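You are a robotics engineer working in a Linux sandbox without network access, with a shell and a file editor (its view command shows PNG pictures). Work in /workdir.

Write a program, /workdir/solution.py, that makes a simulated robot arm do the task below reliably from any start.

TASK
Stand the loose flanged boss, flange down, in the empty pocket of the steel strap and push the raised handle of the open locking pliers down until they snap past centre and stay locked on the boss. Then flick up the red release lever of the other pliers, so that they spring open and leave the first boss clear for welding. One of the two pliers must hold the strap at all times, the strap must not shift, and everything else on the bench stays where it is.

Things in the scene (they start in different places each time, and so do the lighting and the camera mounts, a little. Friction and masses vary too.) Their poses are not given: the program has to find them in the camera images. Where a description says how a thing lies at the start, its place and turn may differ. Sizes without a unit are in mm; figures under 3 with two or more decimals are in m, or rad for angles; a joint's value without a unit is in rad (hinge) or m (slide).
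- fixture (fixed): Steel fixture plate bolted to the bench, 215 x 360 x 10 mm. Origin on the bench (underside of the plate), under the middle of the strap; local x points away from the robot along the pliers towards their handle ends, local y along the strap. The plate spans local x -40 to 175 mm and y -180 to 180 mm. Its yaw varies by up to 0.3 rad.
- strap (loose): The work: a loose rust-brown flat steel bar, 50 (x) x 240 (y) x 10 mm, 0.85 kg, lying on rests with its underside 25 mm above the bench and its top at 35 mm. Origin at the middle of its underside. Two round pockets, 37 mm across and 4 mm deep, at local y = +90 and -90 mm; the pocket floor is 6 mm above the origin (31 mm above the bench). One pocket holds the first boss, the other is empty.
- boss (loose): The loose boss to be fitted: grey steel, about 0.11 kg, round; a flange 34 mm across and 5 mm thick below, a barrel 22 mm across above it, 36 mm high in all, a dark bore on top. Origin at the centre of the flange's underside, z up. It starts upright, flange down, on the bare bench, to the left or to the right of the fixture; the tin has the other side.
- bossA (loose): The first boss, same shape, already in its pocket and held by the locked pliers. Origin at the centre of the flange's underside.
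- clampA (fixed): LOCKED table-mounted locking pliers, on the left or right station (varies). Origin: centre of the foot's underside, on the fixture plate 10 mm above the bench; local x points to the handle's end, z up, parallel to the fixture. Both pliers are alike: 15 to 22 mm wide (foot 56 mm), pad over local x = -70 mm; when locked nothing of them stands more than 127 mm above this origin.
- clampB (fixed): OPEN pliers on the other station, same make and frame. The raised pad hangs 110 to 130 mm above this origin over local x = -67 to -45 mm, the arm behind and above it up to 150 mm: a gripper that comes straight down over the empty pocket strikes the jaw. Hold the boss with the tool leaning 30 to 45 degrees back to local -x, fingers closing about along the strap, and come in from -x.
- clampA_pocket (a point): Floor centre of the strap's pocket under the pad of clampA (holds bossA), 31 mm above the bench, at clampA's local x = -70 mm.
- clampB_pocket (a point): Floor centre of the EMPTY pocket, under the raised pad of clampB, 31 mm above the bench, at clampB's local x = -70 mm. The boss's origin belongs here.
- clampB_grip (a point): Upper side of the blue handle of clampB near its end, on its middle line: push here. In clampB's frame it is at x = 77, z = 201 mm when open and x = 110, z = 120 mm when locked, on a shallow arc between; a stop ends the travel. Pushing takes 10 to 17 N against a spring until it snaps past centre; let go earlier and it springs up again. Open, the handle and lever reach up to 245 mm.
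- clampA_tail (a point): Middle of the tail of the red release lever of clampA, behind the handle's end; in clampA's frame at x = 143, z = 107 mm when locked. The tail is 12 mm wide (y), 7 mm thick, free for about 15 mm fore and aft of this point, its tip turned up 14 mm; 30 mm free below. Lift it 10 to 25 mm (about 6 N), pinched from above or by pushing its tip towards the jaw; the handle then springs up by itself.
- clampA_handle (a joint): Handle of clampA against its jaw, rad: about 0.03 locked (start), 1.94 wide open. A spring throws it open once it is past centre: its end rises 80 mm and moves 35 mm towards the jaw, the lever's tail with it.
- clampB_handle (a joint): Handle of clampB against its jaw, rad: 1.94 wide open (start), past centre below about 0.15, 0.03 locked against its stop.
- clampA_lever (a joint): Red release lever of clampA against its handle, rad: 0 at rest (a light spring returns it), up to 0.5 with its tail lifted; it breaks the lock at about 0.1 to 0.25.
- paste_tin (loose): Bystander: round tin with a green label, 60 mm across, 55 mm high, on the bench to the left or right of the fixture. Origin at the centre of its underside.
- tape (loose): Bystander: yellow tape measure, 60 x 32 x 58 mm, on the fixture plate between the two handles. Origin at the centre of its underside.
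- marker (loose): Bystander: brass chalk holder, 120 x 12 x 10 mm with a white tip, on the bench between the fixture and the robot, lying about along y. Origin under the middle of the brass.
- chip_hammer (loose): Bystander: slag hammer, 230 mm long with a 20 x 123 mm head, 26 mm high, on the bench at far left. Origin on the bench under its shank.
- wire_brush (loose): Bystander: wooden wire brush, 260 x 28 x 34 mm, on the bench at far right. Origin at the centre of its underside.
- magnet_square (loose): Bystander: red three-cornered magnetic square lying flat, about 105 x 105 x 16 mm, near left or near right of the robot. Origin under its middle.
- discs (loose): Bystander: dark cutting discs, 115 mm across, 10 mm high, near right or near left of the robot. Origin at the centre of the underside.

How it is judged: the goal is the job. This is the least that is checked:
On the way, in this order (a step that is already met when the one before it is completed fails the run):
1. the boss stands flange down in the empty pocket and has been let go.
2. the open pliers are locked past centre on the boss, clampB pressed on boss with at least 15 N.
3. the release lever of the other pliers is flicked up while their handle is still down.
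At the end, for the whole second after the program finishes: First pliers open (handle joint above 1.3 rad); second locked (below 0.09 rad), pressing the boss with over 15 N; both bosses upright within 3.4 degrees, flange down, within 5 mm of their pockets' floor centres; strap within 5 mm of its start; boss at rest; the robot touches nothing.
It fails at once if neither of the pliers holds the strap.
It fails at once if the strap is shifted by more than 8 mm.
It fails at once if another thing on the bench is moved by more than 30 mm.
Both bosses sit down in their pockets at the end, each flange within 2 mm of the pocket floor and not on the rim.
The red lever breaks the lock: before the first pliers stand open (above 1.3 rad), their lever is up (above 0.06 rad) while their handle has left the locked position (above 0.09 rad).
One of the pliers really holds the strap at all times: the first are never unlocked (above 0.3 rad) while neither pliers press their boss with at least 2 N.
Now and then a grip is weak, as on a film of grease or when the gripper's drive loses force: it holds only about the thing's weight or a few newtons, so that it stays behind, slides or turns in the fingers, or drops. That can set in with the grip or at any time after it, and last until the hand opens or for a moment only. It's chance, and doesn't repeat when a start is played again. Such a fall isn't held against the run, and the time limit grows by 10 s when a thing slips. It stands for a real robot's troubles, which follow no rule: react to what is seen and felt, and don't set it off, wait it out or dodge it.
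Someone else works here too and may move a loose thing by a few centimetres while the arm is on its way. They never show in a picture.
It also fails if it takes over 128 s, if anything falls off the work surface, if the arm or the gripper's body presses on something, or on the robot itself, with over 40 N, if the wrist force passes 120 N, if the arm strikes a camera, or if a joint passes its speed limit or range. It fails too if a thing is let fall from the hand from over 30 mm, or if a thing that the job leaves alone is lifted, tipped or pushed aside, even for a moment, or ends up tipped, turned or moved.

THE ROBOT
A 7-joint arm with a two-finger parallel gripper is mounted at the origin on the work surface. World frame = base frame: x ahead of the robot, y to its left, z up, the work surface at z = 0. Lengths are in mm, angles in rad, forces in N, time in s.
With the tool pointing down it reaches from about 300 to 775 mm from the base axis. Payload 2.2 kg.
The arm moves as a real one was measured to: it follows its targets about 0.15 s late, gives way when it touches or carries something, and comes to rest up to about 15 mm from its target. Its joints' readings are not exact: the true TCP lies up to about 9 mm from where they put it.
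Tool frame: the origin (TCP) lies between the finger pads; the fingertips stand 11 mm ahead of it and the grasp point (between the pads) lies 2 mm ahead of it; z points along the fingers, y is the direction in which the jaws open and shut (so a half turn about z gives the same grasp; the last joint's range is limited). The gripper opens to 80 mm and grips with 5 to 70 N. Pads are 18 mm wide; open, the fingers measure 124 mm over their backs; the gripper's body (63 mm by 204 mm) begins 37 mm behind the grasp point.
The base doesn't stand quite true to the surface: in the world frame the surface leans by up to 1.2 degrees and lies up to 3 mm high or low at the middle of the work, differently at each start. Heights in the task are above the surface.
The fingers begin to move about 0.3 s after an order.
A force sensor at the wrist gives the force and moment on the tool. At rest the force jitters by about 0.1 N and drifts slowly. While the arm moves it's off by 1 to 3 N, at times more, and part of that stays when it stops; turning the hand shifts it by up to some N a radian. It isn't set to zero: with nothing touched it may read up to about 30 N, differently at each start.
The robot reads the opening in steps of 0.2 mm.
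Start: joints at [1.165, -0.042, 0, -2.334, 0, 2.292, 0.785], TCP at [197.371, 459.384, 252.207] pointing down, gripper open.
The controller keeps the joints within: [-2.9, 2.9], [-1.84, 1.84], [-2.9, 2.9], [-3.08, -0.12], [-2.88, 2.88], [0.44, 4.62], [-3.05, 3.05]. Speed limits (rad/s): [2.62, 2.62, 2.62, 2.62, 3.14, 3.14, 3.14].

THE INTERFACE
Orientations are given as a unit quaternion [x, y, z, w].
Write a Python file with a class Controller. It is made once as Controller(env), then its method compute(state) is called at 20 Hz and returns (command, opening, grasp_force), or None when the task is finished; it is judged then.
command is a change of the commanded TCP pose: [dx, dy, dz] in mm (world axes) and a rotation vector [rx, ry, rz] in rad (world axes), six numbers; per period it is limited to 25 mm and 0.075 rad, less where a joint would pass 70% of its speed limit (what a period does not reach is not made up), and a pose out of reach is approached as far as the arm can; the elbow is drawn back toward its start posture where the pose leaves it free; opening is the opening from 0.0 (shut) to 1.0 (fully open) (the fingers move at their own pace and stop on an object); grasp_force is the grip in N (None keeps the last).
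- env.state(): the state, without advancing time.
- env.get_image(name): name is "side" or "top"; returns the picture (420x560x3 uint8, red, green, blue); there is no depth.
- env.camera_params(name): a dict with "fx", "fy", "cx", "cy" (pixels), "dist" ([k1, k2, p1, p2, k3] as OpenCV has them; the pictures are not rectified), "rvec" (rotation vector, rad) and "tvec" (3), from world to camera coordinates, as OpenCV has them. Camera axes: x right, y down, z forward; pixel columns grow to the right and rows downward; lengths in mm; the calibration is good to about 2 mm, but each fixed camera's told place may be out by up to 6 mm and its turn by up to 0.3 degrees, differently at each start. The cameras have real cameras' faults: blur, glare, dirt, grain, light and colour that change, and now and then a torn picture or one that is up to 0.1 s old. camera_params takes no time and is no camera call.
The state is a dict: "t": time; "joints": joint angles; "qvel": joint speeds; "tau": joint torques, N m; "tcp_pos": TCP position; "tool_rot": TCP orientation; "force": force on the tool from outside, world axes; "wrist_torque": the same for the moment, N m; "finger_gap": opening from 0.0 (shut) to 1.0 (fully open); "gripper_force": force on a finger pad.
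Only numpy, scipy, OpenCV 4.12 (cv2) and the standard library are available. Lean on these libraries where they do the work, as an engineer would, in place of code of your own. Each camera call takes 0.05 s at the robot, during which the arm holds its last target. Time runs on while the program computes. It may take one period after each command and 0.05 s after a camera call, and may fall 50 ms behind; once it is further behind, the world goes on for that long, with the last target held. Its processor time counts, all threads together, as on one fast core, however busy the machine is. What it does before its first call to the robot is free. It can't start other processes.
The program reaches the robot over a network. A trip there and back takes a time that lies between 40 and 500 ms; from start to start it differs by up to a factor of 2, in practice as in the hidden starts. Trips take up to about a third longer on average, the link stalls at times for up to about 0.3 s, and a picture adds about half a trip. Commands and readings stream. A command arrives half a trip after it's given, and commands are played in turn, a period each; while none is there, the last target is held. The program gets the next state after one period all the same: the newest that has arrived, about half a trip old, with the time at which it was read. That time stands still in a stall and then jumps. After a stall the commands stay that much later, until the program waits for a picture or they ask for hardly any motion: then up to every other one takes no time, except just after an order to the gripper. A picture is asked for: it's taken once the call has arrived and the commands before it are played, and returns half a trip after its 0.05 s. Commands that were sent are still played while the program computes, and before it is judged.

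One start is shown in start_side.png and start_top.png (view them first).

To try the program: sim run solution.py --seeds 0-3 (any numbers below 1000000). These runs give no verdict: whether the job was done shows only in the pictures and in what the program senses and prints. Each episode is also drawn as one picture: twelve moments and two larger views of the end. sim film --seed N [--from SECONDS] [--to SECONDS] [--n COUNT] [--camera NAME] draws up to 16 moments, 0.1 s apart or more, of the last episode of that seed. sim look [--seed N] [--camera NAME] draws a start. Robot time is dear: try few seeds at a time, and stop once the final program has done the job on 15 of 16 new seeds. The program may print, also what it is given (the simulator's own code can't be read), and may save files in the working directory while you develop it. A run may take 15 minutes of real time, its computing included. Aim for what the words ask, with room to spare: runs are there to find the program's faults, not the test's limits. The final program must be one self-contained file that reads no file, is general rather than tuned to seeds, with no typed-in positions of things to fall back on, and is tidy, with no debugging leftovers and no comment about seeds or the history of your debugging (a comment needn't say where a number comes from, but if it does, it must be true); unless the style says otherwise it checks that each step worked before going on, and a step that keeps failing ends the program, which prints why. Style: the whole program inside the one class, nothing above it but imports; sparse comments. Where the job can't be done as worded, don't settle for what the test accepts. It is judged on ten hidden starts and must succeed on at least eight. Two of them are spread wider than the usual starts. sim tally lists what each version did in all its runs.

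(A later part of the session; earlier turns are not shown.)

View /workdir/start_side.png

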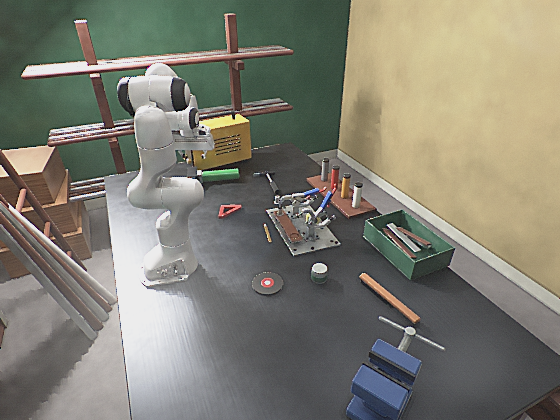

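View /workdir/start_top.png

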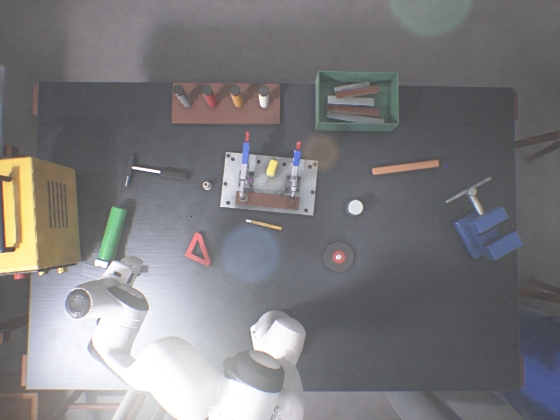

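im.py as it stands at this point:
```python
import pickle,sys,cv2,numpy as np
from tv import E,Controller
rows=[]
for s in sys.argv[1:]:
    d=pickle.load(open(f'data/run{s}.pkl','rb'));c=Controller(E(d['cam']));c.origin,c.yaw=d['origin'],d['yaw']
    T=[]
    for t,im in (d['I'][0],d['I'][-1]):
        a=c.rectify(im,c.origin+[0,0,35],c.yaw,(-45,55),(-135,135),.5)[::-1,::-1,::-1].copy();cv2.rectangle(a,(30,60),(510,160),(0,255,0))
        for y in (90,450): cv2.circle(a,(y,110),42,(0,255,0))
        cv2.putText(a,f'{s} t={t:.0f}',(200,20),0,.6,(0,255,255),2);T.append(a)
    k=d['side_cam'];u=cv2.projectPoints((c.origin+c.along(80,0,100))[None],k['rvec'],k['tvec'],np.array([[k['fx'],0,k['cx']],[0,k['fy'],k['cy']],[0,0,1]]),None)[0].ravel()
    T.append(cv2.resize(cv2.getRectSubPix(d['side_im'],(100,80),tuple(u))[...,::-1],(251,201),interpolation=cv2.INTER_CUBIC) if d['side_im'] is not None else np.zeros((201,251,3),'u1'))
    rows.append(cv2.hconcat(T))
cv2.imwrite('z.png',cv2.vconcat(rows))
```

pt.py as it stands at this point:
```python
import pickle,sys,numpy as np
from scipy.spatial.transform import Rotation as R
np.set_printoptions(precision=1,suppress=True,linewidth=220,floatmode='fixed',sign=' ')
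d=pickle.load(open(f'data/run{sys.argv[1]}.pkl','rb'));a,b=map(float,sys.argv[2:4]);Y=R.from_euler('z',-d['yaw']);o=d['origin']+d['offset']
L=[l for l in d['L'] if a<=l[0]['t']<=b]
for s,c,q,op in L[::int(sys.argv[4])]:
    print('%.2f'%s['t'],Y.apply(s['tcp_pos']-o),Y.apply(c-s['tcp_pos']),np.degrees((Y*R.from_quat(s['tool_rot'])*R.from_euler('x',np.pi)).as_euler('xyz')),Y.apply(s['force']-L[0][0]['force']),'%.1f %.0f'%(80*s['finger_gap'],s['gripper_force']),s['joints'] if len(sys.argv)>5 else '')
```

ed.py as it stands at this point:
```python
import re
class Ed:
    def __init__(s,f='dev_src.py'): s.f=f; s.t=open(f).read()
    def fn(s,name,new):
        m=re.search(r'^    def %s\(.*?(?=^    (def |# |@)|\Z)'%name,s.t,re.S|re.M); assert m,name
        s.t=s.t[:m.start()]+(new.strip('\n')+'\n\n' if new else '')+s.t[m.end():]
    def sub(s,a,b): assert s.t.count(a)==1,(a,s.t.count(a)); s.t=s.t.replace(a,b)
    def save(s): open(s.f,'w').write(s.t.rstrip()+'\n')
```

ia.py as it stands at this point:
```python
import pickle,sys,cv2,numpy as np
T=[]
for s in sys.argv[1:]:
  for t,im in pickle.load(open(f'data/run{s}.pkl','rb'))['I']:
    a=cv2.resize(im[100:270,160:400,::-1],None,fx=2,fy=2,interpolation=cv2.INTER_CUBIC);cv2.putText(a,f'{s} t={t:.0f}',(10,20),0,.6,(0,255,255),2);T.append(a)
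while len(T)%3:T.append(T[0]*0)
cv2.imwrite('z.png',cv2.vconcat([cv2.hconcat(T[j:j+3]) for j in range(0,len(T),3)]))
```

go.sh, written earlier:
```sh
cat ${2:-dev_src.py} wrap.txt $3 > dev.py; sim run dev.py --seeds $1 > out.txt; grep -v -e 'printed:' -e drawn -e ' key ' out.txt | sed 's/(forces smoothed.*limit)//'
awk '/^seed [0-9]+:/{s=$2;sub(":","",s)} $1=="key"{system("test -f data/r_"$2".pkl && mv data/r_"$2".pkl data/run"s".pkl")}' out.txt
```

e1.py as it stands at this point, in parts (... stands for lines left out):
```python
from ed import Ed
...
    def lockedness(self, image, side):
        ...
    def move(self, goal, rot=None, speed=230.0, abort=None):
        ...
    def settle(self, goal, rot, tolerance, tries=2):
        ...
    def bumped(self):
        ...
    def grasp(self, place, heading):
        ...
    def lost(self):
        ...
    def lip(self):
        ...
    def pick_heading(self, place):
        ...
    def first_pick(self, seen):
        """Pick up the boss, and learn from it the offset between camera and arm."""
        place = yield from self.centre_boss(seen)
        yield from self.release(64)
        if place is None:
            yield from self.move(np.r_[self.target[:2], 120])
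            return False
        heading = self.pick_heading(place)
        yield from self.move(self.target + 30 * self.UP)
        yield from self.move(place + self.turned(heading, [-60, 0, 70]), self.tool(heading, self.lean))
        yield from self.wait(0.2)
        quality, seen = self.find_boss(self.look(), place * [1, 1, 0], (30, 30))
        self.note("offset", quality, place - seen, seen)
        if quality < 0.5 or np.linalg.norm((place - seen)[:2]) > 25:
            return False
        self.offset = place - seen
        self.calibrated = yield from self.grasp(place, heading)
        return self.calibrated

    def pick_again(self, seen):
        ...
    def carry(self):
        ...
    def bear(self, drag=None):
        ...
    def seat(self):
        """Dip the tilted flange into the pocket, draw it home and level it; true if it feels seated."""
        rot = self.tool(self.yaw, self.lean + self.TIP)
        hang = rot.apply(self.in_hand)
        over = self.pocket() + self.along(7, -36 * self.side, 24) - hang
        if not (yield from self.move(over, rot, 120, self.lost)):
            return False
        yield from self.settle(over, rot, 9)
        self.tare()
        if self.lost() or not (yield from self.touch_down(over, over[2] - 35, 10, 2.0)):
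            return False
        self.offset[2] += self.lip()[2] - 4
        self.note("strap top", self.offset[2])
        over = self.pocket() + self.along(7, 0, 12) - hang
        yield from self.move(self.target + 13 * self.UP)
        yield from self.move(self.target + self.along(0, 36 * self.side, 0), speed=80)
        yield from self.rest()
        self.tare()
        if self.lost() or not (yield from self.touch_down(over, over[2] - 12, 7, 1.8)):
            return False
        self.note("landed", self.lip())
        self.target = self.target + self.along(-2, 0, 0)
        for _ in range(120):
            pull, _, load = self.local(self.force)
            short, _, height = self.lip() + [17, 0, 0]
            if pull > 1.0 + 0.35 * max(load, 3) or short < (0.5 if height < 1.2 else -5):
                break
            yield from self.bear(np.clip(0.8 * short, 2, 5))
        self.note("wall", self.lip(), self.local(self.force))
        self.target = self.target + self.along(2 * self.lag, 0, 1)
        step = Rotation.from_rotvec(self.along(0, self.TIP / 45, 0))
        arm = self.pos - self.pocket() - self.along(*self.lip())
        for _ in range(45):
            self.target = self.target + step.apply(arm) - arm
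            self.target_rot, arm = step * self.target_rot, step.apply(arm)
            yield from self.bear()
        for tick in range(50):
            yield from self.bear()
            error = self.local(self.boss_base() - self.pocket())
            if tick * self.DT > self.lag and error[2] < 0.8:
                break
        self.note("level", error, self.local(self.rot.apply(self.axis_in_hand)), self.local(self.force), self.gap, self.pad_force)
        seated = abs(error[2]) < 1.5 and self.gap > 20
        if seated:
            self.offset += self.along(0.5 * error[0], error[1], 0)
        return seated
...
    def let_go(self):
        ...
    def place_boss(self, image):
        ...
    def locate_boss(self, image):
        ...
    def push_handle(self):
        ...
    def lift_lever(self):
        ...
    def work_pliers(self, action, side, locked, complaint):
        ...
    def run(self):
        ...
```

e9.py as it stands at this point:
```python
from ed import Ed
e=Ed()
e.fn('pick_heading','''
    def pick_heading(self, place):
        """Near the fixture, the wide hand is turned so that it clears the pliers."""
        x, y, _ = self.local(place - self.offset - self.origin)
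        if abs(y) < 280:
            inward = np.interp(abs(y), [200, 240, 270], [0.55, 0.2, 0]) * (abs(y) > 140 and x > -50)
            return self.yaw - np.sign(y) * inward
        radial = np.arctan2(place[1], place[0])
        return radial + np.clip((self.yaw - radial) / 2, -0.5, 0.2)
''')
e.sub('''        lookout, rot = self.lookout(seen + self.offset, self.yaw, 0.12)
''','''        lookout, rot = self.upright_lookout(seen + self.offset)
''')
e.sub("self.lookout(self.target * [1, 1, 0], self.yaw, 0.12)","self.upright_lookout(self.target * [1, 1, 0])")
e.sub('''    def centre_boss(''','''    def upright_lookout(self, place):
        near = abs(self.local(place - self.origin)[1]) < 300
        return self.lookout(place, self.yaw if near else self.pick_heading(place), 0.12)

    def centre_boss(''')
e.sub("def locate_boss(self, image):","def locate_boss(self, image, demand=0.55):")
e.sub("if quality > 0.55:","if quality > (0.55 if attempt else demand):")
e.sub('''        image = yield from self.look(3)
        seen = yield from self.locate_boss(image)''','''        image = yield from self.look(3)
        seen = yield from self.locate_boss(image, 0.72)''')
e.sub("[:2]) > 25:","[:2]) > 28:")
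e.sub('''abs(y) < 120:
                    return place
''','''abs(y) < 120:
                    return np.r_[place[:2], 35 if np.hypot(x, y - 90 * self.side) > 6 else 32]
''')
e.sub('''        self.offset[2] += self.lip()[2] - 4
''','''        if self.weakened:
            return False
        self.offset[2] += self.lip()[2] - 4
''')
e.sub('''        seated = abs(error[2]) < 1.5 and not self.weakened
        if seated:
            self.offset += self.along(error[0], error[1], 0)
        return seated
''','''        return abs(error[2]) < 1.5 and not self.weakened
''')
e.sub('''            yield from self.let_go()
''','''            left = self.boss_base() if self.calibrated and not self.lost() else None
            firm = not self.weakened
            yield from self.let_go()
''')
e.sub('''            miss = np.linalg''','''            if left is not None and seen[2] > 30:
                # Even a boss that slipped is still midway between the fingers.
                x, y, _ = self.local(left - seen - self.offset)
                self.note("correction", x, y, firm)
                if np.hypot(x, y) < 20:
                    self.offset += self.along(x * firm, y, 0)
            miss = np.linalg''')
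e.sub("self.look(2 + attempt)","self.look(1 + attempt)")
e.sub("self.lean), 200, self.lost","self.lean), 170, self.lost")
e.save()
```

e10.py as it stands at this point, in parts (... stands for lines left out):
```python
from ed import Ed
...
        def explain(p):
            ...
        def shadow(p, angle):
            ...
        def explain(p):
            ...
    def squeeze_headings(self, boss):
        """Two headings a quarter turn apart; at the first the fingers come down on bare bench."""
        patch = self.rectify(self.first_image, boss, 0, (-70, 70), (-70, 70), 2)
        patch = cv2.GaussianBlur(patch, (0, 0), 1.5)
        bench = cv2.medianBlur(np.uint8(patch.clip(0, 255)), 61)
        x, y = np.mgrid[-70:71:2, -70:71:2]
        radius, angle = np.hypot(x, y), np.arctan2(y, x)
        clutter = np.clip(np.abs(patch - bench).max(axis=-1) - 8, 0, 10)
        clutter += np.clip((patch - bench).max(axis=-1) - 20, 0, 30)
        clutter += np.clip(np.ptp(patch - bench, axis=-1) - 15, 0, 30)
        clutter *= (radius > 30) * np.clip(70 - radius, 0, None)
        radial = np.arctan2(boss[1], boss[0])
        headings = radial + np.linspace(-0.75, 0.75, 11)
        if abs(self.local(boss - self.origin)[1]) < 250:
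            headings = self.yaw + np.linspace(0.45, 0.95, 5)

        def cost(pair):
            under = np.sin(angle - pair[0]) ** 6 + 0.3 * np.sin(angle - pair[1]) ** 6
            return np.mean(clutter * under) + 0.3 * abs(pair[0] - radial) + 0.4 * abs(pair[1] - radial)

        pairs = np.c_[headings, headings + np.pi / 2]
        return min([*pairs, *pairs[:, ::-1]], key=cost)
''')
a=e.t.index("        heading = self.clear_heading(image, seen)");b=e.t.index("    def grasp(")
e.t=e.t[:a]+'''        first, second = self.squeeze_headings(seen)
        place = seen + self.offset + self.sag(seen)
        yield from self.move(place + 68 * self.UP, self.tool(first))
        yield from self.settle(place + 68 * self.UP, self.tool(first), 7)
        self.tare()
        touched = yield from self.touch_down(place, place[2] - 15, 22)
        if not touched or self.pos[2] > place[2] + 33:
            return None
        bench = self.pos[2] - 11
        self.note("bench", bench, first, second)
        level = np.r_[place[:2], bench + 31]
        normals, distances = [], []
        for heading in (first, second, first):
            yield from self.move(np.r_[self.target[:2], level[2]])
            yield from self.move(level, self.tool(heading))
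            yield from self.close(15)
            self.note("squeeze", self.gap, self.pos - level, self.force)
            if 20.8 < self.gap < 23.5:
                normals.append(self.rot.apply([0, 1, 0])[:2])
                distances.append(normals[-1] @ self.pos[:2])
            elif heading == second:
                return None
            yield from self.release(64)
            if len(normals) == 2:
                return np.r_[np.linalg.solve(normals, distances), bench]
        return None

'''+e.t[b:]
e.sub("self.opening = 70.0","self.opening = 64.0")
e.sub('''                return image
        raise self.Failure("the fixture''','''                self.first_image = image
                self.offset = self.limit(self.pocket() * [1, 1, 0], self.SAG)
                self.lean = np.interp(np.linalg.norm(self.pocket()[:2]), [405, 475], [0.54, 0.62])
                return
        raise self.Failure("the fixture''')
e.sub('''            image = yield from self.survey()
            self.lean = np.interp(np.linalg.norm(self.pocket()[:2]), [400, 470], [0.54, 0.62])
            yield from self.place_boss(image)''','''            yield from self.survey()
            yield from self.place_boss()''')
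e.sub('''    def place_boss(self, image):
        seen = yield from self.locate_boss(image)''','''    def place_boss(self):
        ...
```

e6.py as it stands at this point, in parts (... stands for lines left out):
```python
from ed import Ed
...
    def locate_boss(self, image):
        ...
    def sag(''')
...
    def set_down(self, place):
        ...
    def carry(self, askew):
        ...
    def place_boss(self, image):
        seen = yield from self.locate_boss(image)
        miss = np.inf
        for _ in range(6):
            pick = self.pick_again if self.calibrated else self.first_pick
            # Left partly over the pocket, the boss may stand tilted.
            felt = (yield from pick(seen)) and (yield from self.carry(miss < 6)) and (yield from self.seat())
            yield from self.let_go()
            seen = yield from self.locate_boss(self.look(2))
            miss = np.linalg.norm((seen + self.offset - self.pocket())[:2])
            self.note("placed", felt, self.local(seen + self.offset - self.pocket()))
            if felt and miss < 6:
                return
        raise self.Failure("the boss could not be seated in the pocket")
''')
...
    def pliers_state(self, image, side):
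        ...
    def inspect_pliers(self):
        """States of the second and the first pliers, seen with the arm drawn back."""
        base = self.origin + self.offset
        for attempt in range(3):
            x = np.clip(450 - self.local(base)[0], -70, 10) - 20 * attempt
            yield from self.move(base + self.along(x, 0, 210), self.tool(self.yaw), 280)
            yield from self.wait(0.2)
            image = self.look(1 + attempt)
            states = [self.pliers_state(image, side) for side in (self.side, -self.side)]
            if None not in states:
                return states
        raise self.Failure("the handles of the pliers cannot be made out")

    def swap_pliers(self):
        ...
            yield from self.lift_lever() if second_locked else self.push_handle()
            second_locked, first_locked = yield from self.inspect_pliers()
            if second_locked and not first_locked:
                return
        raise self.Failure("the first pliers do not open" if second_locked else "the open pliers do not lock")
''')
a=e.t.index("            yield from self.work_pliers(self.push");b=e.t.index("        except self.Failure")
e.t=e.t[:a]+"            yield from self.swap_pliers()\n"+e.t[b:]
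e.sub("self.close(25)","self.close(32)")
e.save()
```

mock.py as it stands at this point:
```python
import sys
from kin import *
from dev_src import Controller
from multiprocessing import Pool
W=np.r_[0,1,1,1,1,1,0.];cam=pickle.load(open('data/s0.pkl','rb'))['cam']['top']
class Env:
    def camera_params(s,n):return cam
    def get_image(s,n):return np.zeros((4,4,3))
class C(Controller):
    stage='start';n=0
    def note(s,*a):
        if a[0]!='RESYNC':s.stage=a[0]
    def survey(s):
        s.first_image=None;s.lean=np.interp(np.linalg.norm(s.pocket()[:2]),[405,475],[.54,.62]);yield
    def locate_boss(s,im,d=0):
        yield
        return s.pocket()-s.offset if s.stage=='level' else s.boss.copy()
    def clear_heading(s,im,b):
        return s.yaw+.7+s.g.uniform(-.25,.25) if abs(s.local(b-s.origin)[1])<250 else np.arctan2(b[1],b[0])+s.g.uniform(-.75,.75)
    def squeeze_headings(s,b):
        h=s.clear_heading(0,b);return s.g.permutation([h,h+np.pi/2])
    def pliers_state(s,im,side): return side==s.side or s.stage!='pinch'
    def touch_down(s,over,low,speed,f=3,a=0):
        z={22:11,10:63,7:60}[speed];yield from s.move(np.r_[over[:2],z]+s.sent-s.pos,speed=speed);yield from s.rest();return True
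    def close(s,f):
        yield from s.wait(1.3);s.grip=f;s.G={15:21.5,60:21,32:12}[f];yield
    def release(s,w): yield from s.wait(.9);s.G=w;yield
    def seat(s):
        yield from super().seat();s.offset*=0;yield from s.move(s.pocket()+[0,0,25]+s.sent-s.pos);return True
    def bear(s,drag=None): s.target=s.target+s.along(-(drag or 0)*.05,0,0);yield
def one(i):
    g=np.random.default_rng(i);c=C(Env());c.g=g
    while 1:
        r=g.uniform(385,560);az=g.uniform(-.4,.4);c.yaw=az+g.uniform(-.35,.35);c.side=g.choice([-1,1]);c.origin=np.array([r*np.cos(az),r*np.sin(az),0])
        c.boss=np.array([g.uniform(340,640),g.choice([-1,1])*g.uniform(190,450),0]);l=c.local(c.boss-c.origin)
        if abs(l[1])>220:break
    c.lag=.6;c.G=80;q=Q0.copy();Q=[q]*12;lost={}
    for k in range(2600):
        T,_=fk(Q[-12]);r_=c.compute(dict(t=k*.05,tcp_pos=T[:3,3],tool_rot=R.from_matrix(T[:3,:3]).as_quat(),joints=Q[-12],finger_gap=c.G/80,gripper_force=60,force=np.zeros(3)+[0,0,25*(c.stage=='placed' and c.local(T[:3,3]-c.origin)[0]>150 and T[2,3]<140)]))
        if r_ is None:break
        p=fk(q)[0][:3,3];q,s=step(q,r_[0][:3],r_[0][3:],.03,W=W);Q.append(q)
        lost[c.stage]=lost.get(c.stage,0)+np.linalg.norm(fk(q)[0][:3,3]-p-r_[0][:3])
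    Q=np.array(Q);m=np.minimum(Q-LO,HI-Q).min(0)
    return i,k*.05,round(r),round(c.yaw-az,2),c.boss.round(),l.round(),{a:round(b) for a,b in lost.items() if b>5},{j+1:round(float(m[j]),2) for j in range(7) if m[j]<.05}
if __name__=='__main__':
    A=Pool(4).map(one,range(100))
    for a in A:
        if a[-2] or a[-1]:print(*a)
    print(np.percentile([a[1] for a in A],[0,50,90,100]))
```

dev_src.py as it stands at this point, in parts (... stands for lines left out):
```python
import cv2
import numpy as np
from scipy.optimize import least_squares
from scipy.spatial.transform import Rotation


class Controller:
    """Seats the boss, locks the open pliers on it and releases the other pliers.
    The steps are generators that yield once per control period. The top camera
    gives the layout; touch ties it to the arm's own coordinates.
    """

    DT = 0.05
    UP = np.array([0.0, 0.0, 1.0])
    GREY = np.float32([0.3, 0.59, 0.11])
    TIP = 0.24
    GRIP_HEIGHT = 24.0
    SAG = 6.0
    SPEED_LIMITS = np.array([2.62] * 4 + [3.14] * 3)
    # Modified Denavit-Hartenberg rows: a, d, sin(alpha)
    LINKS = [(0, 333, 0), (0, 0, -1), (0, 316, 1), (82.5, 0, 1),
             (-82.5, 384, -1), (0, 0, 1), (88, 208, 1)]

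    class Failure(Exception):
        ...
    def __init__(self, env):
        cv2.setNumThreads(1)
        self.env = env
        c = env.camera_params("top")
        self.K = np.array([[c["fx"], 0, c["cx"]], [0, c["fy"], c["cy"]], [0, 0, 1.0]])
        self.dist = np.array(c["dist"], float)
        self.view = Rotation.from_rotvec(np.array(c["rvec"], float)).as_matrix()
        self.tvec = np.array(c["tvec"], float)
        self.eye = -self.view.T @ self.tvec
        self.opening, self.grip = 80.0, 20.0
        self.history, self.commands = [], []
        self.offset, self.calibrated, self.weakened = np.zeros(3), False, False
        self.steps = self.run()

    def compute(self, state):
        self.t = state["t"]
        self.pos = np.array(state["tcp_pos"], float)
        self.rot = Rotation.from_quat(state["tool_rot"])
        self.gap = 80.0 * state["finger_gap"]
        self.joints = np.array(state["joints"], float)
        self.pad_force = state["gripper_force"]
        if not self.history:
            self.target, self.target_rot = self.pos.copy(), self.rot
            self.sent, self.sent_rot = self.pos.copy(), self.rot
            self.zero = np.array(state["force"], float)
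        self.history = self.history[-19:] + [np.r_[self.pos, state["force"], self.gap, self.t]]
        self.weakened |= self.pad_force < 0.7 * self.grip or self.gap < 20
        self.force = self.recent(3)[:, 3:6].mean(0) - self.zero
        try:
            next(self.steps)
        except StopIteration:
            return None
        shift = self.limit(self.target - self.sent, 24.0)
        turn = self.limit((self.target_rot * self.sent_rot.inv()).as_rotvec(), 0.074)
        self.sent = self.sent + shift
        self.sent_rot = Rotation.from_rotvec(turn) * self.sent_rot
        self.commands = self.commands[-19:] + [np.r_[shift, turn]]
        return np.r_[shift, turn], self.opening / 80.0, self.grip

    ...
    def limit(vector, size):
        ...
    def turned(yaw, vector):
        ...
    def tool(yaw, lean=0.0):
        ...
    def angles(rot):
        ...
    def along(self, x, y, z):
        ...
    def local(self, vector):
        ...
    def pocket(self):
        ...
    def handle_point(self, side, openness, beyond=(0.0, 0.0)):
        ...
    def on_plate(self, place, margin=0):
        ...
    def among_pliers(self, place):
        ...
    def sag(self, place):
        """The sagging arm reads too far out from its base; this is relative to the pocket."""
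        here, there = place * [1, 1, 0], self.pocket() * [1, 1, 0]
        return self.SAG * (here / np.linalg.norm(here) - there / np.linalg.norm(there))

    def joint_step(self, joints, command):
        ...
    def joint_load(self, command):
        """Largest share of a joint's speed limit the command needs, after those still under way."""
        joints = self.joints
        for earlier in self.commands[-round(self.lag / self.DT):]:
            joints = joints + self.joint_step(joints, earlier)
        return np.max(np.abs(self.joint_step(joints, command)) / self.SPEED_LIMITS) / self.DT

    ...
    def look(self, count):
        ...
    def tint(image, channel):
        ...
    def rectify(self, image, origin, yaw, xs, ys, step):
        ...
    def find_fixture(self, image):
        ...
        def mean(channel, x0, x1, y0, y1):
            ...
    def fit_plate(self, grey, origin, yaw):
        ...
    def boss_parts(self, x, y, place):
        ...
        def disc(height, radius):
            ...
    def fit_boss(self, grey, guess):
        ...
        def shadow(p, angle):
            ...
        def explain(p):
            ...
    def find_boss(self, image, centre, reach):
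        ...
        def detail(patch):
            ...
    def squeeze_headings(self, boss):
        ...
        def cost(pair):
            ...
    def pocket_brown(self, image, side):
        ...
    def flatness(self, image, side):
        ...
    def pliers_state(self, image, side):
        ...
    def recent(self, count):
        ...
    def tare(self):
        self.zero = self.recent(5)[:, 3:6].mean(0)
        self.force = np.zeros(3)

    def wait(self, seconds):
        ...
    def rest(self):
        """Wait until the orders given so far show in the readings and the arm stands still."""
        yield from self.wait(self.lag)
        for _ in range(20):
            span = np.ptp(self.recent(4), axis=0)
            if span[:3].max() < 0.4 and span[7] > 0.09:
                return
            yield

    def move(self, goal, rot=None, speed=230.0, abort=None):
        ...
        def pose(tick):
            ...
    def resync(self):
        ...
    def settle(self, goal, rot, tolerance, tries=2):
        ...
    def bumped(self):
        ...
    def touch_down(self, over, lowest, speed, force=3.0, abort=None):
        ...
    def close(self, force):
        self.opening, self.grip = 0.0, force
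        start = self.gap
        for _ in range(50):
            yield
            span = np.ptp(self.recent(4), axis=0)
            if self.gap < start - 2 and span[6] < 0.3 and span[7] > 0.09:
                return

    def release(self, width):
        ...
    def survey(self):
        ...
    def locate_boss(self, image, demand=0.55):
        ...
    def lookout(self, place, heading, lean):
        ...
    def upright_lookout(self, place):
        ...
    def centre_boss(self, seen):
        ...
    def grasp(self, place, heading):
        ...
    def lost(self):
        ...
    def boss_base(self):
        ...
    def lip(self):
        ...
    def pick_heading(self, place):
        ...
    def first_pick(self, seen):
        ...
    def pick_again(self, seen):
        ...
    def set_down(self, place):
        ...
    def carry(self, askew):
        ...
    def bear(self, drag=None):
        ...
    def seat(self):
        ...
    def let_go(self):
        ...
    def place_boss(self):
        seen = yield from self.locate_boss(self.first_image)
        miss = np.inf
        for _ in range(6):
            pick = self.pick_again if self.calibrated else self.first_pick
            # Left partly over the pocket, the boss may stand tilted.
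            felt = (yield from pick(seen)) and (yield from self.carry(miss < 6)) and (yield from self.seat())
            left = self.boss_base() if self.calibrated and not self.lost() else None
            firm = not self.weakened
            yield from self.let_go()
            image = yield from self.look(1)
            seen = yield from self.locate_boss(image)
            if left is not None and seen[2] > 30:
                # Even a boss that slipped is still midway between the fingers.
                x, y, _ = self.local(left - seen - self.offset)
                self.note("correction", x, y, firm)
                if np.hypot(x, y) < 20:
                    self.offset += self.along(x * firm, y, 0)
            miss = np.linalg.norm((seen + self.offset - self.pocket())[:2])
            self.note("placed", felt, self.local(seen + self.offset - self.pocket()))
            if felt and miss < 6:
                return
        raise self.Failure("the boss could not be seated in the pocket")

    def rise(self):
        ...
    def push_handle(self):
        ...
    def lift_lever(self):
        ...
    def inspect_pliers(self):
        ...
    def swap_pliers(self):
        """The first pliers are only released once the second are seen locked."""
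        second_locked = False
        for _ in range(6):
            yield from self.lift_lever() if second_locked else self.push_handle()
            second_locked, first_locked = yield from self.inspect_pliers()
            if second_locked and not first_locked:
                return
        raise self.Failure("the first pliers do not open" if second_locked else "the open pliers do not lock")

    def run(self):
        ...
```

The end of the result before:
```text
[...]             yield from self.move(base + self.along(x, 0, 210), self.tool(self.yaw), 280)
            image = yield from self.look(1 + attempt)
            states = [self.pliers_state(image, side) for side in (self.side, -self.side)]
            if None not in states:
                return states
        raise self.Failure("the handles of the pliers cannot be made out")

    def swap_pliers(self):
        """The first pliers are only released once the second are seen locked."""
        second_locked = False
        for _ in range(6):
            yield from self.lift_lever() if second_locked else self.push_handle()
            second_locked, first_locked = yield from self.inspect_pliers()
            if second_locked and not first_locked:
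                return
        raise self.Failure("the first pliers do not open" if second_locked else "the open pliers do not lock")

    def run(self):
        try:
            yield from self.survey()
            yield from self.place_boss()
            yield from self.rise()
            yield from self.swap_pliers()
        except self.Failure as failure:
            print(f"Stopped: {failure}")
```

```bash
cd /workdir; python3 im.py 24 25 26 27; python3 pt.py 24 31.5 47 10; python3 pt.py 26 31 33.5 4 j;python3 pt.py 26 18 27 12 j
```

View /workdir/z.png

```text
31.52 [  0.5  49.0  72.9] [ 2.7  1.7 -1.5] [ -1.1 -48.8   0.5] [ 0.0  0.0  0.0] 20.9 60 
32.07 [  0.7  49.6  68.0] [ 2.9  1.0 -1.5] [ -0.9 -48.6   0.3] [-0.1 -0.3 -0.0] 20.9 60 
32.53 [  0.7  50.0  64.0] [ 3.3  0.5 -2.6] [ -0.7 -48.4   0.2] [-0.2 -0.1  0.1] 20.9 60 
33.05 [  1.3  50.1  61.8] [ 3.0  0.1  3.2] [ -0.3 -48.5  -0.0] [-0.7  0.1  2.9] 20.9 60 
33.47 [  2.0  50.3  61.6] [  2.3  19.8  13.2] [  0.0 -48.9  -0.2] [-1.7 -0.2  7.1] 20.9 60 
34.02 [  5.0  53.1  69.2] [-0.7 33.1  5.6] [  0.2 -49.7   0.0] [ 0.0 -0.9  0.4] 20.9 60 
34.53 [  0.4  87.0  73.4] [ 3.9 -0.8  1.3] [  1.6 -49.3  -0.6] [ 0.1  0.2  0.4] 20.9 60 
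35.05 [  1.7  86.3  73.3] [ 2.7 -0.1  0.8] [  1.2 -49.4  -0.4] [ 0.0 -0.2  0.2] 20.9 60 
35.55 [  1.8  86.3  73.6] [ 3.0 -0.5 -3.0] [  0.9 -49.4  -0.2] [ 0.1 -0.3 -0.2] 20.9 60 
36.00 [  1.8  85.4  71.9] [ 3.4  0.2 -4.9] [  0.4 -49.4   0.2] [ 0.1  0.1  0.2] 20.9 60 
36.56 [  2.4  84.7  68.7] [ 3.0  1.1 -5.2] [ -0.3 -49.5   0.9] [ 0.3  0.5 -0.1] 20.9 60 
37.00 [  3.0  84.3  66.3] [ 2.4  1.9 -6.2] [ -0.9 -49.5   1.5] [ 0.1 -0.1  0.0] 20.9 60 
37.52 [  3.7  84.0  63.3] [ 1.4  2.8 -6.7] [ -1.3 -49.6   1.7] [ 0.3 -0.3  0.1] 20.9 60 
38.00 [  4.5  84.3  60.9] [ 0.1  3.1 -7.8] [ -1.3 -49.7   1.6] [-0.1 -0.2  1.3] 20.9 60 
38.54 [  4.8  85.8  60.0] [-4.2  1.6 -5.0] [ -1.1 -49.7   1.5] [-0.4  0.2  4.4] 20.9 60 
39.02 [  3.9  88.0  59.5] [-5.8 -0.5 -4.4] [ -0.9 -49.8   1.5] [-0.4  0.2  3.2] 20.9 60 
39.55 [  2.7  89.0  59.0] [-7.1 -1.5 -3.8] [ -0.8 -49.7   1.4] [ 0.4 -0.4  5.5] 20.9 60 
40.07 [  1.3  89.5  58.8] [-8.2 -2.0 -2.9] [ -0.7 -49.7   1.3] [ 1.2 -0.8  6.8] 20.9 60 
40.46 [-0.5 89.7 58.7] [-8.9 -2.3 -2.2] [ -0.7 -49.7   1.3] [ 0.7 -0.5  6.5] 20.9 60 
41.06 [-3.4 89.8 58.6] [-7.9 -2.5 -1.6] [ -0.8 -49.7   1.5] [ 1.4 -0.1  5.5] 20.9 60 
41.54 [-5.7 89.8 58.6] [-6.7 -2.5 -1.3] [ -0.9 -49.6   1.6] [ 1.5  0.2  5.8] 20.9 60 
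42.00 [-7.1 89.7 58.6] [-3.1 -2.4 -0.3] [ -0.9 -49.6   1.6] [ 1.1 -0.2  4.9] 20.9 60 
42.51 [-8.1 89.6 58.7] [-0.1 -2.3 -1.0] [ -0.9 -49.6   1.6] [ 0.4  0.4  3.7] 20.9 60 
43.03 [-6.7 89.8 58.5] [-0.3 -2.4 -1.8] [ -1.3 -48.1   2.0] [-1.0  0.3  3.7] 20.9 60 
43.55 [-4.1 88.5 58.0] [-1.5 -1.1 -2.8] [ -1.2 -44.5   1.6] [ 0.2  0.8  2.2] 20.9 60 
44.07 [-3.9 88.5 57.2] [-0.5 -0.6 -3.6] [ -0.9 -41.1   1.2] [-0.3  1.5  3.5] 20.9 60 
44.55 [-2.3 88.1 56.4] [-2.3 -0.0 -2.9] [ -0.4 -37.7   0.5] [-0.2  1.0  5.1] 20.9 60 
45.06 [-1.6 88.1 56.0] [-3.1  0.3 -2.5] [ -0.2 -36.1   0.4] [ 0.3  0.5  5.4] 20.9 60 
45.52 [-1.5 88.2 56.0] [-3.3  0.1 -2.1] [ -0.3 -36.1   0.7] [-0.3 -0.9  5.7] 20.9 60 
46.07 [-1.4 88.5 56.0] [-3.6 -0.4 -1.6] [ -0.4 -36.1   1.0] [-0.3 -1.1  5.7] 20.9 60 
46.55 [-1.4 88.7 56.0] [-3.8 -0.9  0.7] [ -0.5 -36.0   1.2] [ 0.2 -0.9  5.5] 20.9 60 
46.96 [-1.3 88.9 56.0] [-3.8 -1.0  0.7] [ -0.6 -36.0   1.4] [-0.1 -0.9  5.5] 20.9 60 
31.00 [ -8.0 -52.9  78.6] [ 6.3 -1.1 -5.3] [  0.4 -47.8  -0.2] [ 0.0  0.0  0.0] 20.9 60 [-0.1  0.4 -0.2 -2.3  2.4  2.6 -1.9]
31.15 [ -8.0 -52.6  77.7] [ 6.9 -1.5 -6.4] [  0.5 -47.8  -0.3] [-0.3 -0.5  0.1] 20.9 60 [-0.1  0.4 -0.2 -2.3  2.4  2.6 -1.9]
31.39 [ -7.8 -52.4  75.1] [ 7.3 -2.0 -5.8] [  0.7 -47.8  -0.5] [-0.4 -0.3 -0.0] 20.9 60 [-0.1  0.4 -0.2 -2.3  2.4  2.6 -1.9]
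31.57 [ -7.1 -52.4  73.3] [ 7.0 -2.1 -6.0] [  0.8 -47.8  -0.6] [-0.5 -0.1 -0.1] 20.9 60 [-0.1  0.4 -0.2 -2.3  2.4  2.6 -1.9]
31.81 [ -6.3 -52.5  70.9] [ 6.7 -2.1 -5.7] [  0.9 -47.8  -0.6] [-0.1  0.1 -0.1] 20.9 60 [-0.1  0.4 -0.2 -2.3  2.4  2.6 -1.9]
32.01 [ -5.7 -52.7  68.9] [ 6.4 -2.1 -5.7] [  0.9 -47.8  -0.7] [ 0.7  0.6 -0.4] 20.9 60 [-0.1  0.4 -0.2 -2.3  2.4  2.6 -1.9]
32.20 [ -5.2 -52.9  67.0] [ 6.0 -2.0 -5.7] [  0.9 -47.8  -0.7] [-0.2  0.5 -0.8] 20.9 60 [-0.1  0.4 -0.2 -2.3  2.4  2.6 -1.9]
32.38 [ -4.8 -53.1  65.2] [ 5.7 -2.0 -5.9] [  0.9 -47.8  -0.7] [-0.1 -0.1 -0.1] 20.9 60 [-0.1  0.4 -0.2 -2.3  2.4  2.6 -1.9]
32.58 [ -3.9 -53.5  64.7] [ 4.9 -1.6 -7.4] [  0.9 -48.0  -0.7] [-0.7  0.4  2.1] 20.9 60 [-0.1  0.4 -0.2 -2.3  2.4  2.6 -1.9]
32.77 [ -3.5 -53.6  64.5] [ 4.4 -2.1 10.3] [  0.8 -48.1  -0.7] [-0.9  0.7  3.3] 20.9 60 [-0.1  0.4 -0.2 -2.3  2.4  2.6 -1.9]
32.90 [ -3.2 -53.8  64.5] [  4.1 -11.3  10.4] [  0.8 -48.2  -0.7] [-1.2  0.7  4.5] 20.9 60 [-0.1  0.4 -0.2 -2.3  2.4  2.6 -1.9]
33.19 [ -2.5 -54.1  64.3] [  3.5 -27.0  10.5] [  0.8 -48.5  -0.7] [-1.5  0.6  6.9] 20.9 60 [-0.1  0.5 -0.2 -2.3  2.4  2.6 -1.9]
33.40 [ -0.2 -55.3  66.5] [  1.2 -35.1   8.3] [  0.6 -48.8  -0.6] [ 0.3  0.1 -0.9] 20.9 60 [-0.1  0.5 -0.2 -2.3  2.4  2.6 -1.9]
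18.02 [-152.3 -125.1   32.2] [-2.6  1.3  2.5] [ -0.5   0.3 115.2] [ 0.0  0.0  0.0] 21.4 15 [-0.7  0.4  0.2 -2.5 -0.2  2.9 -1.7]
18.60 [-152.7 -125.2   31.7] [-2.3  1.5  8.0] [ -0.4   0.2 115.2] [ 0.4 -0.4 -4.1] 47.6 0 [-0.7  0.4  0.1 -2.5 -0.2  2.9 -1.8]
19.20 [-152.4 -125.1   31.7] [-11.5   1.0  33.8] [ -0.4   0.1 115.2] [ 0.9 -0.2 -4.6] 64.0 0 [-0.6  0.4  0.1 -2.5 -0.2  2.9 -1.8]
19.76 [-157.5 -127.0   60.9] [-37.3   1.6   7.3] [ -0.4  -1.6 110.2] [ 1.4 -0.8 -4.5] 64.0 0 [-0.6  0.3  0.1 -2.5 -0.0  2.8 -1.8]
20.42 [-193.5 -132.4   60.3] [-30.9   5.7  10.5] [ -0.9 -15.8  64.0] [ 1.1 -1.9 -4.0] 64.0 0 [-0.7  0.3  0.1 -2.5  0.5  2.7 -1.6]
21.02 [-222.0 -127.1   64.4] [-12.7   0.0   7.3] [  1.0 -30.4  18.5] [ 0.6 -1.0 -3.2] 64.0 0 [-0.9  0.2  0.2 -2.6  1.4  2.7 -1.7]
23.41 [-232.3 -127.4   67.3] [ 46.3   0.3 -20.8] [  1.3 -35.7  -0.6] [ 0.8 -0.9 -4.2] 64.0 0 [-0.9  0.2  0.2 -2.7  1.8  2.7 -1.8]
23.98 [-178.5 -122.1   49.7] [ 25.9  -4.9 -20.4] [  1.5 -37.0  -0.5] [-0.8 -0.3 -4.0] 64.0 0 [-0.8  0.3  0.2 -2.5  2.0  2.7 -1.9]
24.53 [-153.3 -125.2   29.6] [ 0.7 -1.9 -0.3] [  1.3 -36.2  -0.4] [ 0.7 -1.0 -3.5] 64.0 0 [-0.7  0.4  0.1 -2.4  2.0  2.7 -1.9]
25.20 [-155.2 -126.4   28.3] [ 2.6 -0.7  1.0] [  0.1 -35.2   0.8] [ 0.6 -0.5 -3.6] 64.0 0 [-0.6  0.4  0.1 -2.4  2.0  2.7 -1.9]
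25.79 [-156.2 -127.2   27.9] [ 3.6  0.1  1.5] [ -0.7 -34.6   1.5] [ 1.0 -0.5 -3.4] 36.1 0 [-0.5  0.4  0.0 -2.4  2.0  2.7 -1.9]
26.38 [-156.2 -127.9   27.9] [ 3.1  0.7  6.0] [ -1.1 -34.4   1.9] [ 0.9 -0.9 -4.7] 20.9 60 [-0.5  0.4 -0.0 -2.4  2.0  2.7 -1.9]
26.98 [-156.0 -128.5   28.2] [-0.2  0.8 33.5] [ -1.1 -34.4   1.7] [ 0.2 -0.5 -4.8] 20.9 60 [-0.5  0.4 -0.0 -2.4  2.0  2.7 -1.9]
```

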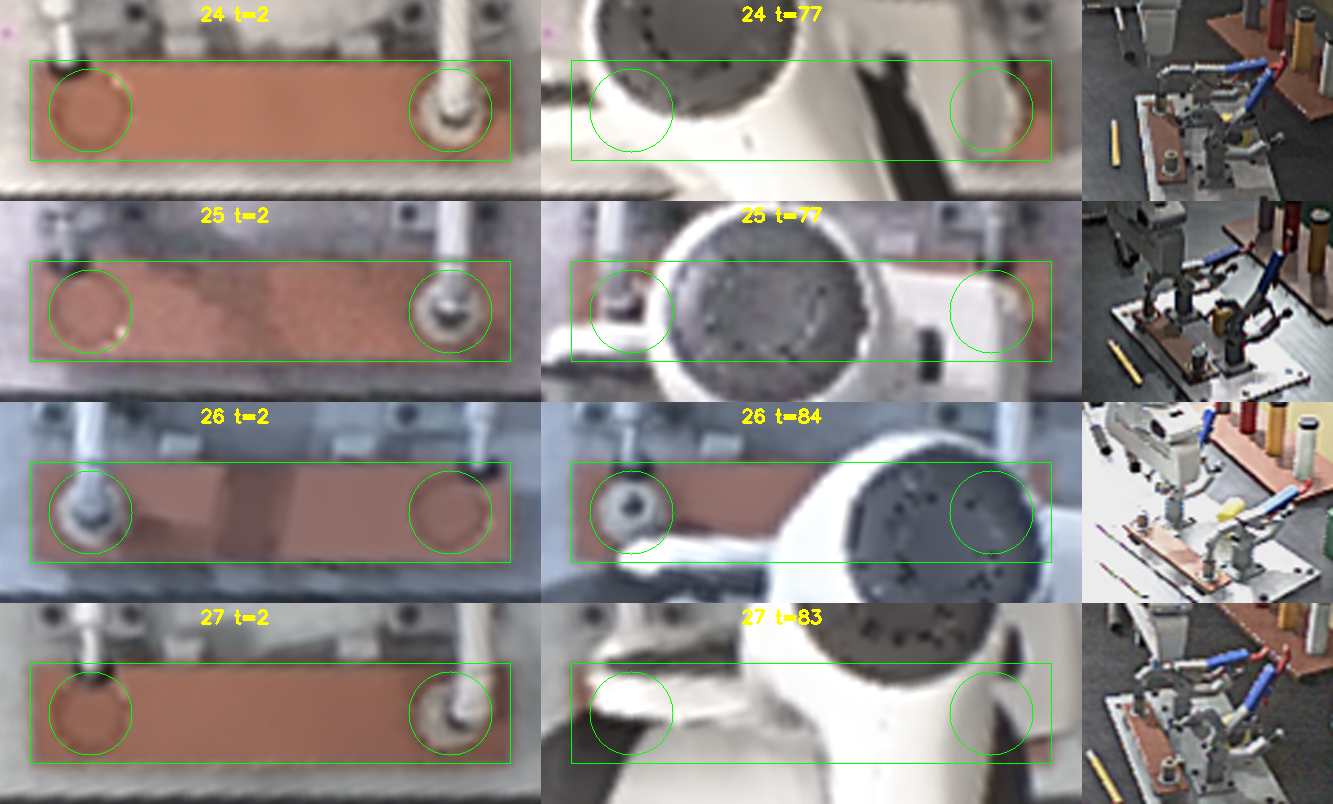

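```bash
cd /workdir; sed -i "s/for j in range(7) if m\[j\]<.05}/for j in range(7) if m[j]<(1.4 if j==4 else .01)}/" mock.py; OMP_NUM_THREADS=1 python3 mock.py; cat > e13.py <<'E'
from ed import Ed
e=Ed()
e.sub('''        yield from self.move(self.target + 30 * self.UP)
''','''        yield from self.move(self.target + 26 * self.UP)
        yield from self.move(self.target + self.turned(heading, [-15, 0, 0]), self.tool(heading))
''')
e.sub("        if abs(y) < 280:\n","        if abs(y) < 280 and x > -90:\n")
e.sub('''        self.tare()
        yield from self.close(60)
        yield from self.wait(0.15)
''','''        for attempt in range(3):
            if attempt:
                yield from self.release(40)
            yield from self.close(60)
            yield from self.wait(0.15)
            if self.lost() or self.pad_force > 0.7 * self.grip:
                break
''')
e.sub("abs(error[2]) < 1.5","abs(error[2]) < 1.8")
e.sub("error[2] < 0.8","error[2] < 1.0")
e.sub('''            yield from self.swap_pliers()
''','''            yield from self.swap_pliers()
            print(f"{self.t:.0f} s: second pliers locked, first pliers open")
            yield from self.move(self.target + self.along(0, 260, 20), speed=400)
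''')
e.sub('''            yield from self.place_boss()
''','''            yield from self.place_boss()
            print(f"{self.t:.0f} s: boss seated")
''')
e.sub('''            if felt and miss < 6:
                return
''','''            if felt and miss < 6:
                return
            print(f"{self.t:.0f} s: {'boss not seated' if firm else 'no firm grip'}, trying again")
''')
e.save()
E
python3 e13.py; echo; OMP_NUM_THREADS=1 python3 mock.py | grep -v ' s: '
```

```text
8 74.95 417 0.22 [ 417. -344.    0.] [  18. -242.    0.] {'grasp': 8} {5: 0.0}
28 73.8 534 0.19 [ 355. -276.    0.] [-343. -312.    0.] {} {5: 0.0}
31 74.35000000000001 394 0.34 [ 517. -446.    0.] [ 110. -354.    0.] {'grasp': 10, 'level': 5, 'placed': 77} {4: 0.0}
34 70.5 386 -0.18 [485. 395.   0.] [149. 266.   0.] {'grasp': 7, 'placed': 128} {4: 0.0}
68 72.65 408 0.08 [ 389. -385.    0.] [ -58. -389.    0.] {} {5: 0.08}
93 71.95 557 -0.03 [ 539. -205.    0.] [ -20. -224.    0.] {} {5: 0.07}
[67.7   71.325 73.26  74.95 ]

8 77.80000000000001 417 0.22 [ 417. -344.    0.] [  18. -242.    0.] {'grasp': 8} {5: 0.0}
31 74.7 394 0.34 [ 517. -446.    0.] [ 110. -354.    0.] {'grasp': 10, 'level': 5, 'placed': 78} {4: 0.0}
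34 72.3 386 -0.18 [485. 395.   0.] [149. 266.   0.] {'grasp': 6, 'placed': 124} {4: 0.0}
[69.25  72.975 74.9   77.8  ]
```

```bash
cd /workdir; cat > e14.py <<'E'
from ed import Ed
e=Ed()
e.sub("import cv2\n","from collections import deque\n\nimport cv2\n")
e.sub("self.history, self.commands = [], []","self.history, self.commands = deque(maxlen=5), deque(maxlen=20)")
e.sub('''        self.history = self.history[-19:] + [np.r_[self.pos, state["force"], self.gap, self.t]]
''','''        self.history.append(dict(t=self.t, pos=self.pos, gap=self.gap, force=np.array(state["force"])))
''')
e.sub("self.recent(3)[:, 3:6].mean(0)",'self.recent("force", 3).mean(0)')
e.sub("self.recent(5)[:, 3:6].mean(0)",'self.recent("force", 5).mean(0)')
e.sub("self.commands = self.commands[-19:] + [np.r_[shift, turn]]","self.commands.append(np.r_[shift, turn])")
e.sub("in self.commands[-round","in list(self.commands)[-round")
e.fn('recent','''
    def recent(self, name, count):
        return np.array([reading[name] for reading in self.history])[-count:]

    def steady(self, name, band):
        fresh = np.ptp(self.recent("t", 4)) > 0.09
        return fresh and np.ptp(self.recent(name, 4), axis=0).max() < band
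''')
e.sub('''            span = np.ptp(self.recent(4), axis=0)
            if span[:3].max() < 0.4 and span[7] > 0.09:''','''            if self.steady("pos", 0.4):''')
e.sub('''            span = np.ptp(self.recent(4), axis=0)
            if self.gap < start - 2 and span[6] < 0.3 and span[7] > 0.09:''','''            if self.gap < start - 2 and self.steady("gap", 0.3):''')
e.sub("    TIP = 0.24\n","    TIP = 0.24  # tilt of the boss as its flange enters the pocket\n")
e.sub("    SAG = 6.0\n","    SAG = 6.0  # the arm reads about this much too far out from its base\n")
e.sub('"""The sagging arm reads too far out from its base; this is relative to the pocket."""','"""The arm\'s radial reading error at a place, less that at the pocket."""')
e.sub("            felt = (yield from pick(seen)) and (yield from self.carry(miss < 6)) and (yield from self.seat())\n","            felt = ((yield from pick(seen)) and (yield from self.carry(askew=miss < 6))\n                    and (yield from self.seat()))\n")
e.sub('''        raise self.Failure("the first pliers do not open" if second_locked else "the open pliers do not lock")''','''        raise self.Failure("the first pliers do not open" if second_locked
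                           else "the open pliers do not lock")''')
e.sub("yield from self.lift_lever() if second_locked else self.push_handle()","yield from (self.lift_lever() if second_locked else self.push_handle())")
e.sub("        self.opening, self.grip = 80.0, 20.0\n","        self.opening, self.grip = 80.0, 20.0\n")
e.sub("        self.offset, self.calibrated, self.weakened = np.zeros(3), False, False\n","        self.offset = np.zeros(3)  # from the camera's coordinates to the arm's, at the pocket\n        self.calibrated = self.weakened = False\n")
e.save()
E
python3 e14.py; grep -v 'self\.note(' dev_src.py > solution.py; python3 -m py_compile solution.py; awk 'length>105' solution.py; wc -l solution.py; sim run solution.py --seeds 100-103 | sed 's/(forces smoothed.*limit)//' | grep -v printed:
```

```text
        yield from self.move(self.origin + self.offset + self.along(110, 45 * side, 285), self.tool(self.yaw))
789 solution.py
seed 100: ran (69.51 s, 0.33 s of it while the program computed)
  peaks : {'wrist_N': 17.04, 'joint_speed': 0.49}
    Stopped: no upright loose boss is seen
seed 101: ran (119.09 s, 0.42 s of it while the program computed)
  peaks : {'wrist_N': 29.28, 'joint_speed': 0.52}
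    51 s: boss not seated, trying again
    63 s: boss not seated, trying again
    88 s: boss seated
    116 s: second pliers locked, first pliers open
seed 102: ran (86.38 s, 0.25 s of it while the program computed)
  peaks : {'wrist_N': 29.28, 'joint_speed': 0.56}; upsets: ['boss was moved 26 mm at 6.9 s']
    54 s: boss seated
    84 s: second pliers locked, first pliers open
seed 103: ran (79.6 s, 0.36 s of it while the program computed)
  peaks : {'wrist_N': 26.65, 'joint_speed': 0.6}; upsets: ['boss was moved 18 mm at 5.9 s']
    49 s: boss seated
    77 s: second pliers locked, first pliers open
seed 100 drawn, picture: /workdir/pics/film_46_100.png
seed 101 drawn, picture: /workdir/pics/film_46_101.png
seed 102 drawn, picture: /workdir/pics/film_46_102.png
seed 103 drawn, picture: /workdir/pics/film_46_103.png
4 run
```

```bash
cd /workdir; bash go.sh 100-101 | grep -v flatness; python3 ia.py 100
```

View /workdir/pics/film_46_100.png

```text
seed 100: ran (69.83 s, 0.33 s of it while the program computed)
  peaks : {'wrist_N': 14.68, 'joint_speed': 0.48}
    1.8 survey [423.28  74.87   0.  ] 0.05 46.3 0.4 -0.81 0.57
    1.8 boss 0.91 [ 462.35 -470.6     0.  ]
    7.6 boss 0.89 [ 462.58 -470.76    0.  ]
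    12.6 bench 5.5 -0.79 0.78
    14.5 squeeze 20.5 [ 4.17 -4.87 -5.71] [ 0.26 -0.01  0.16]
    18.4 squeeze 21.45 [ 2.52 -3.17 -3.36] [ 0.46 -1.01  1.91]
    22.3 squeeze 21.45 [ 2.1  -2.8  -1.86] [ 0.86 -0.16  2.78]
    27.3 boss 0.92 [ 462.23 -480.88    0.  ]
    27.3 offset [7.06 2.65 5.5 ]
    30.5 grasp 20.88 59.97 [-1.55 -0.68  2.31] [0.16 0.54 0.28]
    41.1 strap top 2.99
    45.5 landed [-10.46   0.16   1.43]
    48.9 wall [-16.56   2.97  -0.13] [1.42 0.66 3.98]
    51.8 level [0.28 2.85 0.2 ] [0.   0.01 1.  ] [1.36 0.92 4.36] 20.88 59.97
    53.9 on strap 0.0 -0.84 -89.76
    53.9 boss 0.52 [427.45 -14.77   0.  ]
    55.8 on strap 0.0 -0.76 -89.47
    55.8 boss 0.51 [427.46 -14.7    0.  ]
    58.9 on strap 0.0 -0.89 -89.66
    58.9 boss 0.54 [428.18 -15.34   0.  ]
    62.8 on strap 0.0 -0.87 -89.63
    62.8 boss 0.54 [428.22 -15.31   0.  ]
    Stopped: no upright loose boss is seen
seed 101: ran (79.7 s, 0.05 s of it while the program computed)
  peaks : {'wrist_N': 29.08, 'joint_speed': 0.49}
    2.4 survey [424.45 -10.27   0.  ] 0.05 47.8 0.44 0.8 0.7
    2.4 boss 0.92 [555.04 359.67   0.  ]
    4.8 boss 0.92 [555.03 359.69   0.  ]
    10.4 bench 3.95 1.4 -0.17
    12.4 squeeze 21.45 [ 5.17  3.62 -5.64] [-0.06 -0.36 -0.39]
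    16.3 squeeze 21.45 [ 3.01  1.91 -3.62] [ 0.8  -0.1   1.66]
    21.9 boss 0.9 [558.33 359.83   0.  ]
    21.9 offset [6.53 4.75 3.95]
    25.4 grasp 20.88 59.98 [-1.98  0.37  2.15] [ 0.01 -0.61  0.28]
    35.2 strap top 1.88
    40.0 landed [-7.87  0.08  0.82]
    43.6 wall [-16.67   0.78  -0.55] [ 0.96 -0.1   3.39]
    46.8 level [-2.21  1.5   0.11] [ 0.01 -0.    1.  ] [ 0.04 -0.17  2.3 ] 20.88 59.98
    49.2 on strap 0.69 -2.82 89.5
    49.2 correction 0.62 2.0 True
    49.2 placed True [-2.82 -0.5   1.  ]
    49 s: boss seated
    59.8 pushed [-5.41 -1.26  1.96] [-9.88 -1.39 19.02]
    68.9 pinch 11.58 [-3.04 -4.86 -0.72] [ 0.22 -4.39 -1.4 ]
    77 s: second pliers locked, first pliers open
2 run
```

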